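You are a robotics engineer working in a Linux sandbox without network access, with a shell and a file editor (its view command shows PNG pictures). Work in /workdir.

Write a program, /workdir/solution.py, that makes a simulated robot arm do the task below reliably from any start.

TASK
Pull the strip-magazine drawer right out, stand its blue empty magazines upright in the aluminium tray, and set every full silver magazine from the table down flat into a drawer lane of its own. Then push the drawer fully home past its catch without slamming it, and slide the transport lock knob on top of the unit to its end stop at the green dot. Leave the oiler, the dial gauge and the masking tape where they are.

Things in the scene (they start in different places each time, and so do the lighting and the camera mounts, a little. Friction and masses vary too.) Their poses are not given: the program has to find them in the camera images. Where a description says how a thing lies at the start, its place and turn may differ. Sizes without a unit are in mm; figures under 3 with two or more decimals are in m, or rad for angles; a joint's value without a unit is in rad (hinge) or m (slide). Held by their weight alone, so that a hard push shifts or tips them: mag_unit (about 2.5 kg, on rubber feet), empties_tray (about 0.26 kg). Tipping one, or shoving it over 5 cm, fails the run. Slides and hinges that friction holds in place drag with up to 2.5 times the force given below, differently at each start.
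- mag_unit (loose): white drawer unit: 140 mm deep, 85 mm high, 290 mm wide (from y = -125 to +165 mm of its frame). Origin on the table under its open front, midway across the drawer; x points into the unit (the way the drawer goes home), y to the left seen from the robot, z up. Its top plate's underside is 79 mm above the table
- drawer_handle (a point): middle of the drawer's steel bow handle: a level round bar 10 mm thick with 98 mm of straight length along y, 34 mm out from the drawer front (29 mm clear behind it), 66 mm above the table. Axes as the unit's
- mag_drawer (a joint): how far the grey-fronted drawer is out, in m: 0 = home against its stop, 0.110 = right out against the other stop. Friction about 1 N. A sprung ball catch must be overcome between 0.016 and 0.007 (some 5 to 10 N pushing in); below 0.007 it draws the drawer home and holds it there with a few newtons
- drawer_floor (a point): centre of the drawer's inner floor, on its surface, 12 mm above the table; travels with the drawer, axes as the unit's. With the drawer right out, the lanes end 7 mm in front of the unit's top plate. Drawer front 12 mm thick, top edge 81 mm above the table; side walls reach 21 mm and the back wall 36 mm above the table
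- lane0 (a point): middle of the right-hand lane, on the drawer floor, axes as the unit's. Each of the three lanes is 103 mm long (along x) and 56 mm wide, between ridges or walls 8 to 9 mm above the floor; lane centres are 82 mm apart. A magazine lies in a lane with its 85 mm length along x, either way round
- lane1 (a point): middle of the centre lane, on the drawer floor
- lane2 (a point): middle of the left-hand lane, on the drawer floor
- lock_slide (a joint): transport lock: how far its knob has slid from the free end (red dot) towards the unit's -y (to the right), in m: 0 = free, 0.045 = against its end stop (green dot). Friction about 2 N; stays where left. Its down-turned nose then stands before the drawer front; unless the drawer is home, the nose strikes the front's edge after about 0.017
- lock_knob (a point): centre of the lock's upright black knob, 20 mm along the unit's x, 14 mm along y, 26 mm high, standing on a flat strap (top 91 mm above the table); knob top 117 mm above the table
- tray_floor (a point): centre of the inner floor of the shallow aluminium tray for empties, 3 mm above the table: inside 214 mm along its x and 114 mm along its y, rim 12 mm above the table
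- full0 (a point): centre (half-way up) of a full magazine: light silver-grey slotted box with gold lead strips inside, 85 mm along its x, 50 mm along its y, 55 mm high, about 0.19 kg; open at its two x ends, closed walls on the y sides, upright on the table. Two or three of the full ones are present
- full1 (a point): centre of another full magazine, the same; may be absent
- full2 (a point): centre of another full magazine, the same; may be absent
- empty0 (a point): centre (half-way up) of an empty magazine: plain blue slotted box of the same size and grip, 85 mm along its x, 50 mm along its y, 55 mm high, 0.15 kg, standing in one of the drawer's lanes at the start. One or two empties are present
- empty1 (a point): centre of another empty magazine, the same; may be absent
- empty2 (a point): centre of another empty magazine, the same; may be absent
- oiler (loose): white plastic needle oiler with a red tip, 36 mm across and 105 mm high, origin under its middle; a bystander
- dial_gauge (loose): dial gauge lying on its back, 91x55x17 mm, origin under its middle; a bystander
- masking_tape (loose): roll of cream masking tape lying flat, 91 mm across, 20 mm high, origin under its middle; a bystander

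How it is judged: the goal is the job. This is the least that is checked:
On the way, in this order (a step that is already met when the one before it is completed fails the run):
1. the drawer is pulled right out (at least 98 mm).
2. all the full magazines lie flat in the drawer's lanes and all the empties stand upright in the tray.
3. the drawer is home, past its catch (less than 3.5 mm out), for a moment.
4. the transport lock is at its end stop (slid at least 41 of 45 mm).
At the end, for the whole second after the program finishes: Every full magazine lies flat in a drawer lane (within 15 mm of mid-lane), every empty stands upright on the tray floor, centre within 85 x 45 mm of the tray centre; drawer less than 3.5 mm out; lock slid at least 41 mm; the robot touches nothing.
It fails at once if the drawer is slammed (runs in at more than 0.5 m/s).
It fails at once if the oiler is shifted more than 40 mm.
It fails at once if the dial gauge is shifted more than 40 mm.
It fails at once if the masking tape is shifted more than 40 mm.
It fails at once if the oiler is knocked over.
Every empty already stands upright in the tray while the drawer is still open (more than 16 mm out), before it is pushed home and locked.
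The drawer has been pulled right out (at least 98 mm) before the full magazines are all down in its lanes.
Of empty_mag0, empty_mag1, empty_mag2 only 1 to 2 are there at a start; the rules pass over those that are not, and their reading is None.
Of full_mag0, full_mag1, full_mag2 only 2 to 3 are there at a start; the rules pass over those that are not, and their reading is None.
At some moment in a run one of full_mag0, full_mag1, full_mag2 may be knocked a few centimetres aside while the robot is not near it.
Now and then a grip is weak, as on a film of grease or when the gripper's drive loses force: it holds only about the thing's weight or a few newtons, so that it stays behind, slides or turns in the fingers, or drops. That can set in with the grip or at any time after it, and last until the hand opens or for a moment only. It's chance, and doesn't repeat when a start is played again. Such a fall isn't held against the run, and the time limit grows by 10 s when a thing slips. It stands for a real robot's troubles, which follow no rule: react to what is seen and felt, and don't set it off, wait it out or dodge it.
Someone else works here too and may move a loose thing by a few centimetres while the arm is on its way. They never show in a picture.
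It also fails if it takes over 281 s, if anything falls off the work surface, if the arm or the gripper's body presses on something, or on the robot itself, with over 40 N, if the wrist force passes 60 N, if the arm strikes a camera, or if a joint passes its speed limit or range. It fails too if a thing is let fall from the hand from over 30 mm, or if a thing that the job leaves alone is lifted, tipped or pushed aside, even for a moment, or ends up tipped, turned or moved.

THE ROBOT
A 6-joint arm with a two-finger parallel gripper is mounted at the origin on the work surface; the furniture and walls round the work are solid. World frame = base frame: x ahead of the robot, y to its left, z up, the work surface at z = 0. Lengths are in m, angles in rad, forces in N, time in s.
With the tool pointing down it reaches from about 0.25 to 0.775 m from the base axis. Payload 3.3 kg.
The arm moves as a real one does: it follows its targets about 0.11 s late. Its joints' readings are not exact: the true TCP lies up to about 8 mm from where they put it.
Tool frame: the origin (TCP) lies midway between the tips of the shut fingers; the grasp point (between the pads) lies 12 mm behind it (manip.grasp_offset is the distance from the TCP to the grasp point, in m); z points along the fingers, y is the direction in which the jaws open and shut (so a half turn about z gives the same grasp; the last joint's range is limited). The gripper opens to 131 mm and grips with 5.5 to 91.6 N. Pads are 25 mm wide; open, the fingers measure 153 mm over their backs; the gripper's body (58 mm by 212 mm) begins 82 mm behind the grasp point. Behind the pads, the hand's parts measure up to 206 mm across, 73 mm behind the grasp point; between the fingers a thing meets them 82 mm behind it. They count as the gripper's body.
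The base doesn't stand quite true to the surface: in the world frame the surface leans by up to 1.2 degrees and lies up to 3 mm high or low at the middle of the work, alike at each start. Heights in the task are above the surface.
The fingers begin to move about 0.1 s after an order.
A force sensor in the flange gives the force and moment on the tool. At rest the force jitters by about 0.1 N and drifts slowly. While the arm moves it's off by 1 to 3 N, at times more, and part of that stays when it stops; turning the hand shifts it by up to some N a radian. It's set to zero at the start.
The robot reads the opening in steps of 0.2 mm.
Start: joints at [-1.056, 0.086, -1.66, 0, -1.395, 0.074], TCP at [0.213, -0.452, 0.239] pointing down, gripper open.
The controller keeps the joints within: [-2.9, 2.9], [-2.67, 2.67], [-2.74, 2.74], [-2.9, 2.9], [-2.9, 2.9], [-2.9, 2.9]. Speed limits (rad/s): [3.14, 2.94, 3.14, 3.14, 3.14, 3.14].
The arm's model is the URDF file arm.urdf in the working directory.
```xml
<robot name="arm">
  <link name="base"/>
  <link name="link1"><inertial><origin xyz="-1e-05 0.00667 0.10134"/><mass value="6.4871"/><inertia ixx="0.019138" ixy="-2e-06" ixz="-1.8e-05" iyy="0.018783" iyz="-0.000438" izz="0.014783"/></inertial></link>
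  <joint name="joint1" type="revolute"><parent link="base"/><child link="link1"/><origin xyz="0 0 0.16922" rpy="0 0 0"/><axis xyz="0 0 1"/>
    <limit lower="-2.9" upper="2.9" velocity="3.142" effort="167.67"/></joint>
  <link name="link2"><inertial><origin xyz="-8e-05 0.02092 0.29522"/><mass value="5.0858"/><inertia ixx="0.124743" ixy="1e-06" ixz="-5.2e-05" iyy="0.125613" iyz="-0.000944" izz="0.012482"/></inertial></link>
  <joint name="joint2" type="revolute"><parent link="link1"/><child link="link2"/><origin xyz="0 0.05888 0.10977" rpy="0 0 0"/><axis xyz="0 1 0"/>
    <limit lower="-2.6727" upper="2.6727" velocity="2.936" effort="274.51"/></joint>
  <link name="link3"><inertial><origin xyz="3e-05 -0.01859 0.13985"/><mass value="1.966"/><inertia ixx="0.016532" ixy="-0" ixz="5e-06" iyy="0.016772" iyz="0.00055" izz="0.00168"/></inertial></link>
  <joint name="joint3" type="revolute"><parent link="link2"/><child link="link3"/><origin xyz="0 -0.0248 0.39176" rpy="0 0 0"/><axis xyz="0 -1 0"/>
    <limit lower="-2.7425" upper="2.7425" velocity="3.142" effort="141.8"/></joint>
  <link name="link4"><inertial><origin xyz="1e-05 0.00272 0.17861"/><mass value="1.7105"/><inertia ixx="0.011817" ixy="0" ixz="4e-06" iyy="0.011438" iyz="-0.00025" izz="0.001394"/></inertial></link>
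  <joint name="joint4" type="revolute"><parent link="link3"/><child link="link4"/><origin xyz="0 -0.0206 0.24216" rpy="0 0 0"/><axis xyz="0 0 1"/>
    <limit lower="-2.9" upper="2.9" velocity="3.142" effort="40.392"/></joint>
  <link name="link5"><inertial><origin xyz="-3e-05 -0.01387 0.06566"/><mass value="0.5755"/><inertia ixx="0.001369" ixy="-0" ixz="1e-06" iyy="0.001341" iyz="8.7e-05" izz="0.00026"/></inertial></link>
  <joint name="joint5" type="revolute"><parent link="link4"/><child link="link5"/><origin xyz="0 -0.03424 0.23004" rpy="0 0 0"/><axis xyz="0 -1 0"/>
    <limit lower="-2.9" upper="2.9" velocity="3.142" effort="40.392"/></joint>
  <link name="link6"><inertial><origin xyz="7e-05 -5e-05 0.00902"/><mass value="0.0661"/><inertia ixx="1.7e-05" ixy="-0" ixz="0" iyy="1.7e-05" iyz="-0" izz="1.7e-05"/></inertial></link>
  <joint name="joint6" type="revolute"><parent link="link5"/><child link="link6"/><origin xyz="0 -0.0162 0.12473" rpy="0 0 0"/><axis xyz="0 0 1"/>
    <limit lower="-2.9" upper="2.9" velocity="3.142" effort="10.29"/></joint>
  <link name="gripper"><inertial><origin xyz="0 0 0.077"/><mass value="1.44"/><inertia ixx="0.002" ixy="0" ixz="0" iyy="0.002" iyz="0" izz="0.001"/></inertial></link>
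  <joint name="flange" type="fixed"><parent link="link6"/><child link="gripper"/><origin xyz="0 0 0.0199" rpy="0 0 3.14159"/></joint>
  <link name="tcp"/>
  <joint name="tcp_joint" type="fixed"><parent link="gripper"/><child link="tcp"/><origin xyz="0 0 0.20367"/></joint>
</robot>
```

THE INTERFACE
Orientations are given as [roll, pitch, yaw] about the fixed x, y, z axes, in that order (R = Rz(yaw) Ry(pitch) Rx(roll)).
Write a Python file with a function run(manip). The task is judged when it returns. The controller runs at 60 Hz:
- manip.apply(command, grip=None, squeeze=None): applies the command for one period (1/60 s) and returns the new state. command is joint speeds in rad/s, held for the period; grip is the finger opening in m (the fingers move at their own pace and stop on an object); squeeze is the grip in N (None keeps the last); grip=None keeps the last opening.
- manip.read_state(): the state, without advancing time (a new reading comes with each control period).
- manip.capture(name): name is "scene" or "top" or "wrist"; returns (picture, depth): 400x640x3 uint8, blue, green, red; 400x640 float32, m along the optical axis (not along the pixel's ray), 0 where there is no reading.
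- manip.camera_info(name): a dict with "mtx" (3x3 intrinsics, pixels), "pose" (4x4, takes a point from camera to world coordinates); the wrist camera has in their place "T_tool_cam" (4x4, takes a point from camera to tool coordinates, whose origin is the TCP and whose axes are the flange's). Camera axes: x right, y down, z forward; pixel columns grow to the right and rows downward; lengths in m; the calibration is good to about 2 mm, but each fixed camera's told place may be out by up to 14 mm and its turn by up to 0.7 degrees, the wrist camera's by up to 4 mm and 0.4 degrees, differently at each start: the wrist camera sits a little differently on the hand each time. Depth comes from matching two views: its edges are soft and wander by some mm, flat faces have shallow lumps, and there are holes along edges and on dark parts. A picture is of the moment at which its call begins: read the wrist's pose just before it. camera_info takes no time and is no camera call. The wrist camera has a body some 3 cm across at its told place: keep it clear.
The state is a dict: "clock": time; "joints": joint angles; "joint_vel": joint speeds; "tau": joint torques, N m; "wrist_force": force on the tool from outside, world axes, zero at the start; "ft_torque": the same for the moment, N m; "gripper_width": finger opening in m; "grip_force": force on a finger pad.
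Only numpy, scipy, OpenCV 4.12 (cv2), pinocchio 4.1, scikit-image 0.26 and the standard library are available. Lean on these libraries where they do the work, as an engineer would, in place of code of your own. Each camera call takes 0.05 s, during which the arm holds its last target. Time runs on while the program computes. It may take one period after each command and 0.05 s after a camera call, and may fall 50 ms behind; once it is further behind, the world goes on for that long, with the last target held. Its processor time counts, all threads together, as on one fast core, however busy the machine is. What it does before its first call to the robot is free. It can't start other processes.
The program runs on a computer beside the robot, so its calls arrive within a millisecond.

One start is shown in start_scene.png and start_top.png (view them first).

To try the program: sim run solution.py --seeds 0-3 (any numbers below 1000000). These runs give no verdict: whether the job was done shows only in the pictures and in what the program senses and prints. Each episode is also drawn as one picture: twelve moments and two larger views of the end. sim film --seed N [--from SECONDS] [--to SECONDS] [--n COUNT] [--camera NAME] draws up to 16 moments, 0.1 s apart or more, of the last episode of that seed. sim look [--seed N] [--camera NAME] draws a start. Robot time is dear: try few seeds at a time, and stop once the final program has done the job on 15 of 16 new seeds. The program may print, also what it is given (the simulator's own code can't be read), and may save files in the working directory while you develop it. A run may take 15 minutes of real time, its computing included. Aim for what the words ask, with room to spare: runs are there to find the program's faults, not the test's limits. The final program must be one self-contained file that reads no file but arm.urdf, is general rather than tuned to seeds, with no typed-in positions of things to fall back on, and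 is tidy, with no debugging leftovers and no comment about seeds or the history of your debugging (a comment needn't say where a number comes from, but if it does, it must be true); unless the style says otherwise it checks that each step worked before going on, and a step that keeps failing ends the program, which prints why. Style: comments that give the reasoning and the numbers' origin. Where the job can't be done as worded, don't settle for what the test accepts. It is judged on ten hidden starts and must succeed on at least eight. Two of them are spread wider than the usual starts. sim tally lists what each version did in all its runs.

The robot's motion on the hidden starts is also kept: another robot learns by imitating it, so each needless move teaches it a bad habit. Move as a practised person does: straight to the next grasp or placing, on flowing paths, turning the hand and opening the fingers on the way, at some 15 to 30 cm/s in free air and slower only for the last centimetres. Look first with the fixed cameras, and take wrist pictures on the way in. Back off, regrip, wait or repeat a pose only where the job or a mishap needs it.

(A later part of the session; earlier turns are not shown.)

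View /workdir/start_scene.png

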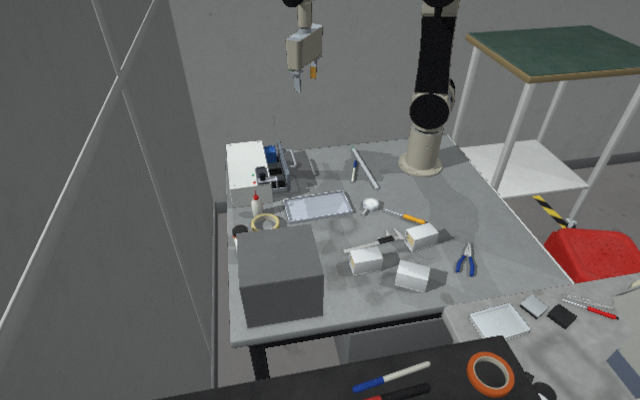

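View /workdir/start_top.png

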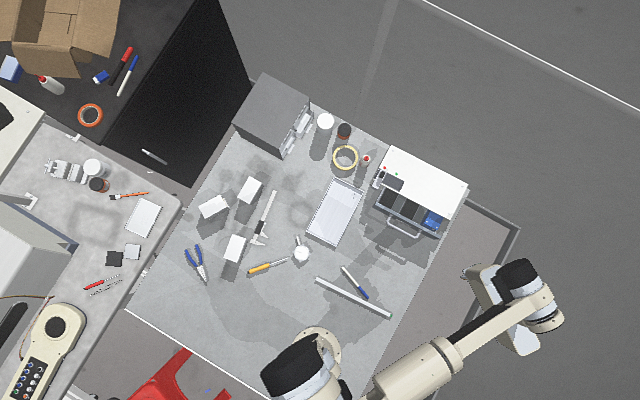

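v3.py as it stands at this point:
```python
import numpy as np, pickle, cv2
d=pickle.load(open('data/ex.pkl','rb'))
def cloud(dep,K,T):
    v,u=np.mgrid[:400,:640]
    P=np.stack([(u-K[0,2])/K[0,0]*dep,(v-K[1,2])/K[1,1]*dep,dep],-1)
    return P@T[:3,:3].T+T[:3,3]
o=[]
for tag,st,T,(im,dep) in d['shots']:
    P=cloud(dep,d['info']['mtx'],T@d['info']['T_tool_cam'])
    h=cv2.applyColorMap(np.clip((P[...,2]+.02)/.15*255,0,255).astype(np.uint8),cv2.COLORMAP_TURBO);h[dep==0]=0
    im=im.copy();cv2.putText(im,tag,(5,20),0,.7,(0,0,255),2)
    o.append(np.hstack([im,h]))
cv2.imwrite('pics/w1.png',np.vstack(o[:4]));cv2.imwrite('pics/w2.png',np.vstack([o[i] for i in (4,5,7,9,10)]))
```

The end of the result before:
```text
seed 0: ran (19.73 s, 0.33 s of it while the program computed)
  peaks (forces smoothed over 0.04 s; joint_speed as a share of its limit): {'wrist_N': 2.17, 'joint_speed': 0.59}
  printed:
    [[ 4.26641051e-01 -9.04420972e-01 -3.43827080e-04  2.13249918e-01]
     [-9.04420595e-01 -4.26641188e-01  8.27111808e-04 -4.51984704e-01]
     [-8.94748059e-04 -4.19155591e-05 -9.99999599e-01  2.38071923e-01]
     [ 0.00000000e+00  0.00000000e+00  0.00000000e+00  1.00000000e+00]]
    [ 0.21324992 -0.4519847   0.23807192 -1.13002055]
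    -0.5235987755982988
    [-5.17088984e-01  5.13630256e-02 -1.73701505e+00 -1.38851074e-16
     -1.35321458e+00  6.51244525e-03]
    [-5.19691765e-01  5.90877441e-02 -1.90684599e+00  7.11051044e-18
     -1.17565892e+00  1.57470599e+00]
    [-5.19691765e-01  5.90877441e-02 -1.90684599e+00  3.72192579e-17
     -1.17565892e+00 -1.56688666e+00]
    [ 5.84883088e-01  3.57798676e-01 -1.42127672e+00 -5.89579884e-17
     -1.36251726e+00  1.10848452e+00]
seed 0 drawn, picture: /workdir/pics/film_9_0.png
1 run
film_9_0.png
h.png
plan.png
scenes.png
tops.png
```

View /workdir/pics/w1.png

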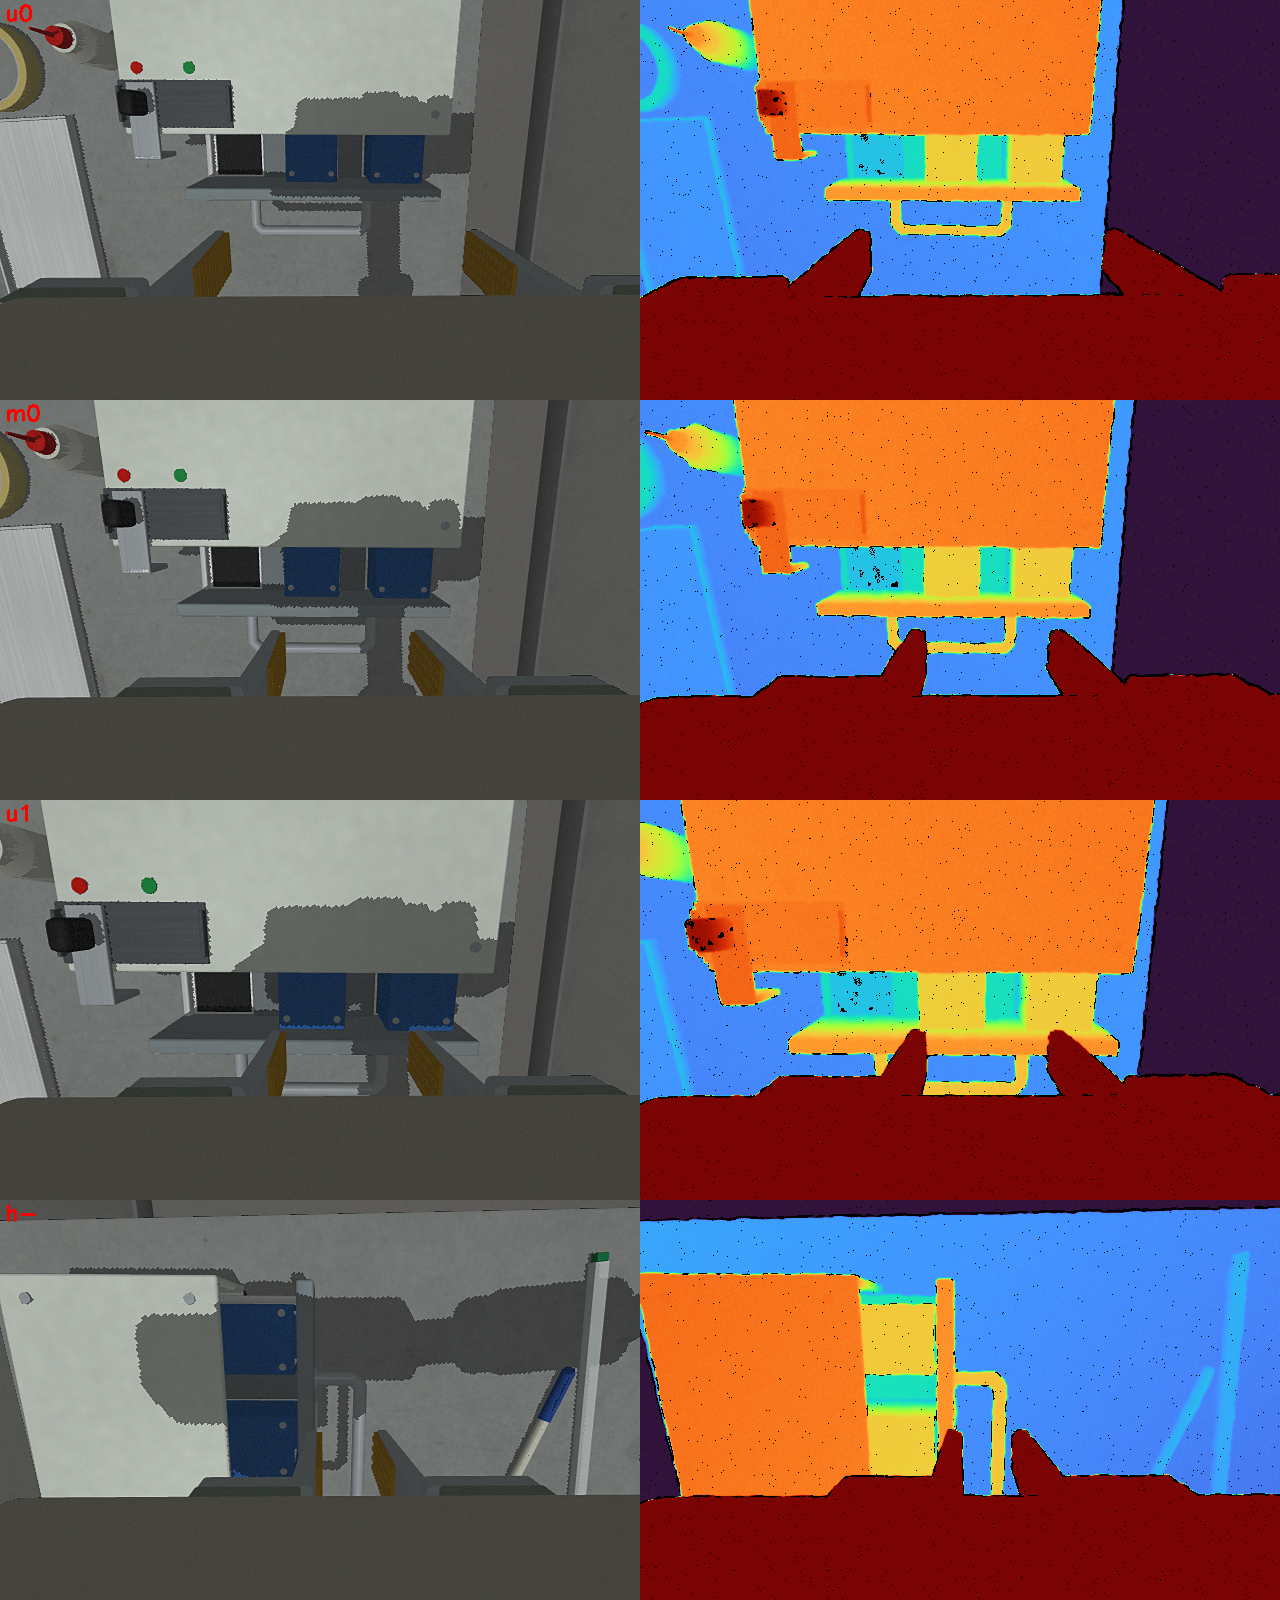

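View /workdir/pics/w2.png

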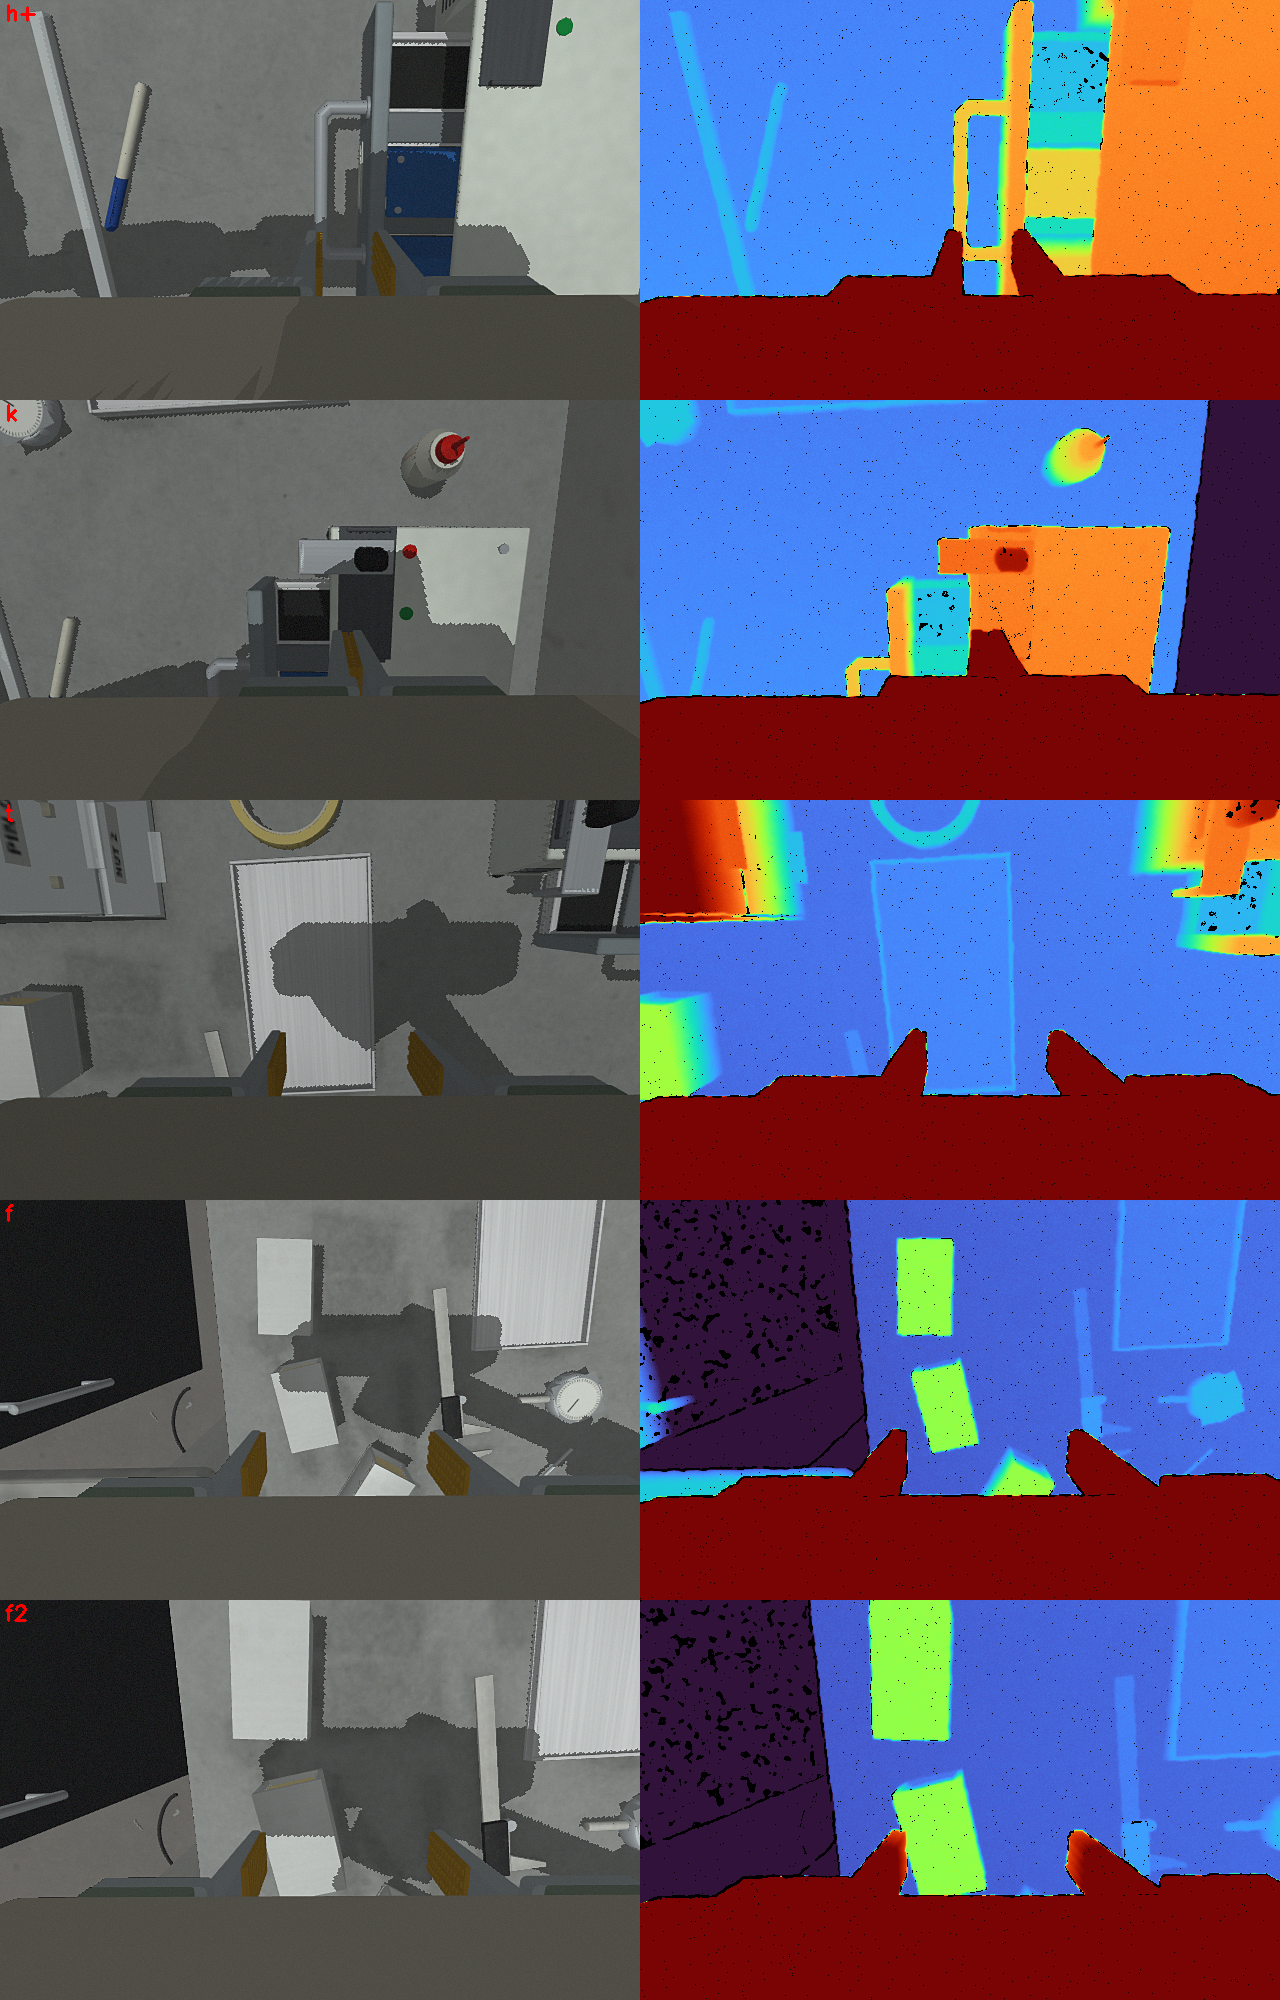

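```bash
cd /workdir; cat > v4.py <<'E'
import numpy as np, pickle, cv2
np.set_printoptions(precision=4,suppress=True,linewidth=150)
d=pickle.load(open('data/ex.pkl','rb'))
def cloud(dep,K,T):
    v,u=np.mgrid[:400,:640]
    P=np.stack([(u-K[0,2])/K[0,0]*dep,(v-K[1,2])/K[1,1]*dep,dep],-1)
    return P@T[:3,:3].T+T[:3,3]
o=[]
for tag,st,T,(im,dep) in d['shots']:
    P=cloud(dep,d['info']['mtx'],T@d['info']['T_tool_cam'])
    Q=P[(dep>0)&(np.abs(P[...,2])<.02)]
    for t in (.008,.004,.002,.002):
        A=np.c_[Q[:,:2],np.ones(len(Q))];c=np.linalg.lstsq(A,Q[:,2],rcond=None)[0];r=Q[:,2]-A@c;Q=Q[np.abs(r)<t]
    H=P[...,2]-(P[...,0]*c[0]+P[...,1]*c[1]+c[2])
    top=H[(dep>0)&(H>.08)&(H<.09)]; mg=H[(dep>0)&(H>.05)&(H<.06)]
    print(tag,c,r.std().round(5),'z at tcp',(c@[T[0,3],T[1,3],1]).round(4),np.median(top) if len(top) else 0,np.median(mg) if len(mg) else 0)
    if tag in('u0','m0','u1','h-','h+','k'):
        a=-.47;R=np.array([[np.cos(a),-np.sin(a)],[np.sin(a),np.cos(a)]])
        ok=(dep>0)&(H>-.03)&(H<.125);L=(P[ok][:,:2]-[.475,-.31])@R;h=H[ok]
        hm=np.zeros((600,760,3),np.uint8)
        hc=cv2.applyColorMap(np.clip((h)/.12*255,0,255).astype(np.uint8)[:,None],cv2.COLORMAP_TURBO)[:,0]
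        i=np.argsort(h);u=((.22-L[i,1])*2000).astype(int);v=((.16-L[i,0])*2000).astype(int);k=(u>0)&(u<759)&(v>0)&(v<599)
        for du in (0,1):
          for dv in (0,1): hm[v[k]+dv,u[k]+du]=hc[i][k]
        for k in range(0,760,40): cv2.line(hm,(k,0),(k,600),(90,90,90));cv2.putText(hm,f'{220-k//2}',(k,15),0,.35,(255,255,255))
        for k in range(0,600,40): cv2.line(hm,(0,k),(760,k),(90,90,90));cv2.putText(hm,f'{160-k//2}',(0,k),0,.35,(255,255,255))
        o.append(hm)
cv2.imwrite('pics/u.png',np.vstack([np.hstack(o[i:i+2]) for i in (0,2,4)]))
# fingers in tool frame
o=[]
for idx in (0,2,4):
    tag,st,T,(im,dep)=d['shots'][idx]
    P=cloud(dep,d['info']['mtx'],d['info']['T_tool_cam'])[(dep>0)];P=P[P[:,2]<.02]
    hm=np.zeros((500,900,3),np.uint8)
    u=(450+P[:,1]*4000).astype(int);v=(450+P[:,2]*4000).astype(int);k=(u>0)&(u<900)&(v>0)&(v<500)
    hm[v[k],u[k]]=cv2.applyColorMap(np.clip((P[k,0]+.02)/.06*255,0,255).astype(np.uint8)[:,None],cv2.COLORMAP_TURBO)[:,0]
    for k in range(10,900,40): cv2.line(hm,(k,0),(k,500),(60,60,60));cv2.putText(hm,f'{(k-450)//4}',(k,15),0,.35,(255,255,255))
    for k in range(10,500,40): cv2.line(hm,(0,k),(900,k),(60,60,60));cv2.putText(hm,f'{(k-450)//4}',(0,k),0,.35,(255,255,255))
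    o.append(hm);print(st['gripper_width'])
cv2.imwrite('pics/f.png',np.vstack(o))
qc=np.array([l[0] for l in d['log']]);q=np.array([l[1]['joints'] for l in d['log']]);f=np.array([l[1]['wrist_force'] for l in d['log']]);w=np.array([l[1]['gripper_width'] for l in d['log']])
for i in range(0,len(q),12): print(i,(qc[i]-q[i]),f[i].round(2),w[i])
E
python3 v4.py
```

View /workdir/pics/u.png

View /workdir/pics/f.png

```text
u0 [-0.0003 -0.0029  0.0068] 0.00107 z at tcp 0.0075 0.08574451912337142 0.05618996317085675
m0 [-0.001  -0.0032  0.0071] 0.00108 z at tcp 0.0076 0.08577521911739096 0.0565844378740104
u1 [ 0.0005 -0.0082  0.0053] 0.00078 z at tcp 0.0078 0.08534859116079829 0.05622482755940556
h- [ 0.0065 -0.0162  0.0008] 0.00073 z at tcp 0.0075 0.0851900331757663 0.05622255954002543
h+ [-0.0057 -0.0147  0.0057] 0.00073 z at tcp 0.0074 0.0852394966685292 0.055761057675623005
k [-0.0066 -0.0143  0.0066] 0.00073 z at tcp 0.0061 0.08540269363664199 0.056734489771155
m1 [-0.0011 -0.0055  0.0043] 0.00099 z at tcp 0.0044 0.08570692560607743 0.05606230390501506
t [-0.0015 -0.009   0.0029] 0.00075 z at tcp 0.0018 0.08606713137929611 0.05545798845359303
m2 [-0.0005 -0.0107  0.0015] 0.0008 z at tcp -0.0002 0.08482023703936495 0.055688178185752765
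f [-0.0015 -0.0134  0.0012] 0.00091 z at tcp -0.0036 0.08623637570297205 0.05592323582060188
f2 [-0.0009 -0.0172  0.0019] 0.00097 z at tcp -0.0037 0.0845837313627408 0.05602029624547287
0.13003199999999998
0.06803999999999999
0.028055999999999998
0 [ 0.0001 -0.0008 -0.0009 -0.0001  0.001   0.0001] [0.12 0.26 0.07] 0.131208
12 [ 0.0092 -0.0039 -0.0057 -0.0001  0.002  -0.0018] [-0.64 -0.54 -0.33] 0.13003199999999998
24 [ 0.03   -0.0102 -0.0145 -0.0001  0.0042 -0.005 ] [-1.73 -0.97  0.55] 0.13003199999999998
36 [ 0.0508 -0.012  -0.0174 -0.0001  0.0052 -0.0068] [-1.94 -1.2  -0.34] 0.13003199999999998
48 [ 0.0638 -0.0057 -0.0121 -0.0001  0.0057 -0.0068] [-1.54 -0.22 -0.14] 0.13003199999999998
60 [ 0.0606  0.0043 -0.0021 -0.0001  0.0054 -0.0064] [-2.77  0.46 -1.15] 0.13003199999999998
72 [ 0.0425  0.015   0.0063 -0.0001  0.004  -0.0057] [-2.88  0.59  0.34] 0.13003199999999998
84 [ 0.0184  0.0125  0.0098 -0.0001  0.0023 -0.0033] [-3.26  0.79 -0.8 ] 0.13003199999999998
96 [ 0.0022  0.0038  0.0022 -0.0001  0.0005 -0.0006] [-3.15  0.08 -0.21] 0.13003199999999998
108 [ 0.0005  0.0013  0.0004 -0.0001  0.0002 -0.0001] [-4.2  -0.15 -0.68] 0.13003199999999998
120 [ 0.0005  0.0008 -0.0002 -0.0001  0.0001 -0.    ] [-4.23 -0.4  -0.15] 0.13003199999999998
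132 [ 0.0006  0.0037 -0.0028 -0.0001  0.0051  0.0001] [-4.39 -0.17 -0.06] 0.122136
144 [ 0.0003  0.0158 -0.0144 -0.0001  0.0219  0.0006] [-3.44 -0.51  0.79] 0.07778399999999999
156 [ 0.0003  0.0146 -0.0072 -0.0001  0.0232  0.0013] [-4.01 -0.55 -0.21] 0.06803999999999999
168 [ 0.0003  0.0166 -0.0058 -0.0001  0.0208  0.0007] [-3.66 -0.64  0.18] 0.06803999999999999
180 [ 0.0001  0.0019 -0.001  -0.0001  0.0044  0.0002] [-4.09 -0.31 -0.3 ] 0.06803999999999999
192 [-0.     -0.0001 -0.0006 -0.0001  0.0002  0.0001] [-4.21 -0.11  0.07] 0.06803999999999999
204 [-0.     -0.0001 -0.0006 -0.0001  0.      0.    ] [-4.33 -0.14 -0.04] 0.06803999999999999
216 [-0.     -0.0005 -0.0011 -0.0001  0.0001  0.0053] [-4.23 -0.36 -0.06] 0.063
228 [-0.0002 -0.0048 -0.0037 -0.0001  0.0007  0.0371] [-3.53 -0.32  0.03] 0.029904
240 [-0.0007 -0.0093 -0.0073 -0.0001  0.0007  0.0834] [-2.68 -0.3  -0.07] 0.028055999999999998
252 [-0.0014 -0.0121 -0.0106 -0.0001  0.001   0.1251] [-1.8  -0.3   0.25] 0.028055999999999998
264 [-0.0023 -0.0137 -0.0122 -0.0001  0.0011  0.1491] [ 0.44 -0.39  0.  ] 0.028055999999999998
276 [-0.0032 -0.0135 -0.0119 -0.0001  0.0009  0.1488] [ 1.11 -0.55 -0.77] 0.028055999999999998
288 [-0.0041 -0.0115 -0.0098 -0.0001  0.0006  0.1245] [ 3.89 -1.62 -0.68] 0.028055999999999998
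300 [-0.0047 -0.0083 -0.0064 -0.0001  0.0003  0.0825] [ 3.68 -2.94 -0.36] 0.028055999999999998
312 [-0.0049 -0.0049 -0.0028 -0.0001  0.0001  0.0361] [ 4.48 -3.41 -0.11] 0.028055999999999998
324 [-0.0044 -0.0021 -0.0006 -0.     -0.      0.0049] [ 4.83 -3.8   0.03] 0.028055999999999998
336 [-0.0016 -0.0004 -0.0005  0.0004 -0.      0.0001] [ 4.79 -3.   -0.16] 0.028055999999999998
348 [-0.0003  0.0002 -0.0005  0.0004 -0.     -0.0001] [ 4.72 -3.47 -0.32] 0.028055999999999998
360 [ 0.      0.0004 -0.0005  0.0004 -0.     -0.0031] [ 4.92 -3.45 -0.24] 0.028055999999999998
372 [ 0.      0.0004 -0.0005  0.0004 -0.     -0.0141] [ 4.9  -3.12  0.06] 0.028055999999999998
384 [ 0.      0.0004 -0.0005  0.0004 -0.     -0.0317] [ 4.33 -3.16  0.23] 0.028055999999999998
396 [ 0.      0.0004 -0.0005  0.0004 -0.     -0.0541] [ 4.34 -2.7   0.13] 0.028055999999999998
408 [ 0.      0.0004 -0.0005  0.0004 -0.     -0.078 ] [ 4.36 -1.95  0.28] 0.028055999999999998
420 [ 0.      0.0004 -0.0005  0.0004 -0.     -0.1011] [ 3.39 -1.01 -0.1 ] 0.028055999999999998
432 [ 0.      0.0004 -0.0005  0.0004 -0.     -0.1215] [ 1.7  -0.48 -0.07] 0.028055999999999998
444 [ 0.      0.0004 -0.0005  0.0004 -0.     -0.1376] [0.27 0.34 0.2 ] 0.028055999999999998
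456 [ 0.      0.0004 -0.0005  0.0004 -0.     -0.1483] [-1.67  0.01 -0.16] 0.028055999999999998
468 [ 0.      0.0004 -0.0005  0.0004 -0.     -0.153 ] [-3.52 -0.71  0.22] 0.028055999999999998
480 [ 0.      0.0004 -0.0005  0.0004 -0.     -0.1514] [-4.86 -1.   -0.38] 0.028055999999999998
492 [ 0.      0.0004 -0.0005  0.0004 -0.     -0.1435] [-5.57 -1.9  -0.22] 0.028055999999999998
504 [ 0.      0.0004 -0.0005  0.0004 -0.     -0.1299] [-8.08 -4.16 -0.35] 0.028055999999999998
516 [ 0.      0.0004 -0.0005  0.0004 -0.     -0.1115] [-7.1  -5.01  0.08] 0.028055999999999998
528 [ 0.      0.0004 -0.0005  0.0004 -0.     -0.0895] [-6.96 -6.48 -0.43] 0.028055999999999998
540 [ 0.      0.0004 -0.0005  0.0004 -0.     -0.0657] [-7.42 -7.37 -0.24] 0.028055999999999998
552 [ 0.      0.0004 -0.0005  0.0004 -0.     -0.0422] [-7.39 -8.55 -0.13] 0.028055999999999998
564 [ 0.      0.0004 -0.0005  0.0004 -0.     -0.0214] [-7.09 -8.55  0.07] 0.028055999999999998
576 [ 0.      0.0004 -0.0005  0.0004 -0.     -0.0064] [-6.72 -8.38 -0.14] 0.028055999999999998
588 [ 0.      0.0004 -0.0005  0.0004 -0.     -0.0004] [-6.78 -8.93 -0.19] 0.028055999999999998
600 [ 0.      0.0004 -0.0005  0.0004 -0.      0.    ] [-6.67 -8.62 -0.1 ] 0.028055999999999998
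612 [ 0.0003  0.0006 -0.0003  0.0004 -0.0001  0.0003] [-6.84 -8.69 -0.27] 0.028055999999999998
624 [ 0.023   0.0197  0.022   0.0004 -0.0036  0.0186] [-8.5  -9.26 -0.88] 0.005039999999999999
636 [ 0.043   0.0416  0.0468  0.0004 -0.0121  0.0391] [-8.74 -8.63 -0.5 ] 0.000504
648 [ 0.038   0.0448  0.0547  0.0004 -0.0159  0.0367] [-7.13 -9.38 -0.32] 0.000504
660 [ 0.0163  0.0219  0.0281  0.0003 -0.012   0.0172] [-6.76 -8.59  0.22] 0.000504
672 [ 0.0011  0.0012  0.0016  0.0004 -0.0031  0.0018] [-6.46 -8.57 -0.01] 0.000504
684 [ 0.0007  0.001   0.001   0.0004 -0.0008  0.0001] [-6.99 -8.93 -0.06] 0.000504
696 [ 0.0007  0.0009 -0.0001  0.0004 -0.0003  0.0001] [-7.04 -8.71 -0.17] 0.000504
708 [ 0.0045 -0.0017 -0.0039  0.0004  0.0008  0.0194] [-7.68 -9.11  0.1 ] 0.022175999999999998
720 [ 0.0153 -0.0112 -0.0156  0.0004  0.0049  0.0704] [-6.88 -9.1   0.3 ] 0.064008
732 [ 0.0283 -0.0156 -0.0208  0.0004  0.0105  0.1295] [-8.2  -8.31  0.22] 0.067872
744 [ 0.0387 -0.0158 -0.0216  0.0004  0.0108  0.1755] [-7.58 -7.11  0.31] 0.06803999999999999
756 [ 0.0313 -0.0094 -0.0138  0.0004  0.0094  0.1512] [-6.99 -4.73 -0.6 ] 0.06803999999999999
768 [ 0.0406 -0.0076 -0.0119  0.0004  0.0091  0.1799] [-6.81 -2.38 -0.18] 0.06803999999999999
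780 [ 0.0303 -0.0039 -0.0072  0.0004  0.0081  0.1396] [-5.51 -1.42 -0.31] 0.06803999999999999
792 [ 0.0166 -0.0018 -0.0054  0.0004  0.0072  0.0807] [-5.25 -0.92  0.07] 0.06803999999999999
804 [ 0.0043 -0.0007 -0.0047  0.0004  0.0067  0.0257] [-4.32 -0.08  0.65] 0.06803999999999999
816 [-0.0001 -0.0006 -0.0037  0.0004  0.003   0.0016] [-3.88 -0.45  0.1 ] 0.06803999999999999
828 [-0.0001 -0.0006 -0.0014  0.0004  0.0013 -0.    ] [-3.91 -0.44  0.09] 0.06803999999999999
840 [ 0.0002 -0.0006 -0.0007  0.0004  0.0003  0.0002] [-4.07 -0.8   0.02] 0.06803999999999999
852 [ 0.0111 -0.001   0.0028  0.0004 -0.0036  0.0097] [-4.07 -1.19 -0.31] 0.088032
864 [ 0.0298  0.0005  0.0134  0.0004 -0.0119  0.0281] [-4.86 -1.15 -0.75] 0.09004799999999999
876 [ 0.0455  0.01    0.0219  0.0004 -0.0161  0.0445] [-3.64 -1.81 -0.95] 0.09004799999999999
888 [ 0.0277  0.0163  0.0205  0.0001 -0.0128  0.03  ] [-3.71  1.77  0.97] 0.09004799999999999
900 [ 0.0447  0.0292  0.043  -0.0002 -0.0209  0.0445] [-3.8  -0.57 -0.27] 0.09004799999999999
912 [ 0.03    0.0275  0.0374 -0.0002 -0.0184  0.032 ] [-3.85 -0.02  0.65] 0.09004799999999999
924 [ 0.0132  0.0176  0.0211 -0.0002 -0.0109  0.0158] [-4.09 -0.22 -0.22] 0.09004799999999999
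936 [ 0.0022  0.0043  0.0042 -0.0002 -0.0027  0.0032] [-4.32 -0.42 -0.21] 0.09004799999999999
948 [ 0.0004  0.0014  0.0006 -0.0002 -0.0003  0.    ] [-3.58 -0.64  0.05] 0.09004799999999999
960 [ 0.0004  0.0013  0.     -0.0002 -0.0001 -0.0001] [-3.57 -0.46 -0.1 ] 0.09004799999999999
972 [ 0.0004  0.0014 -0.0031 -0.0002  0.0038 -0.0001] [-3.63 -0.77  0.01] 0.09004799999999999
984 [ 0.0002  0.0083 -0.023  -0.0002  0.027  -0.0001] [-4.11 -0.18  1.58] 0.09004799999999999
996 [-0.0002  0.0146 -0.0243 -0.0002  0.038  -0.0001] [-4.43 -0.57 -0.21] 0.09004799999999999
1008 [-0.0002  0.0129 -0.0158 -0.0002  0.0304 -0.0001] [-3.83 -0.   -0.82] 0.09004799999999999
1020 [-0.0002  0.0029 -0.004  -0.0002  0.0091 -0.0001] [-3.79  0.12 -1.23] 0.09004799999999999
1032 [-0.0002  0.0001 -0.0011 -0.0002  0.0007 -0.0001] [-3.58 -0.38  0.6 ] 0.09004799999999999
1044 [-0.0002  0.0001 -0.0011 -0.0002  0.0002 -0.0001] [-3.89 -0.46  0.57] 0.09004799999999999
```

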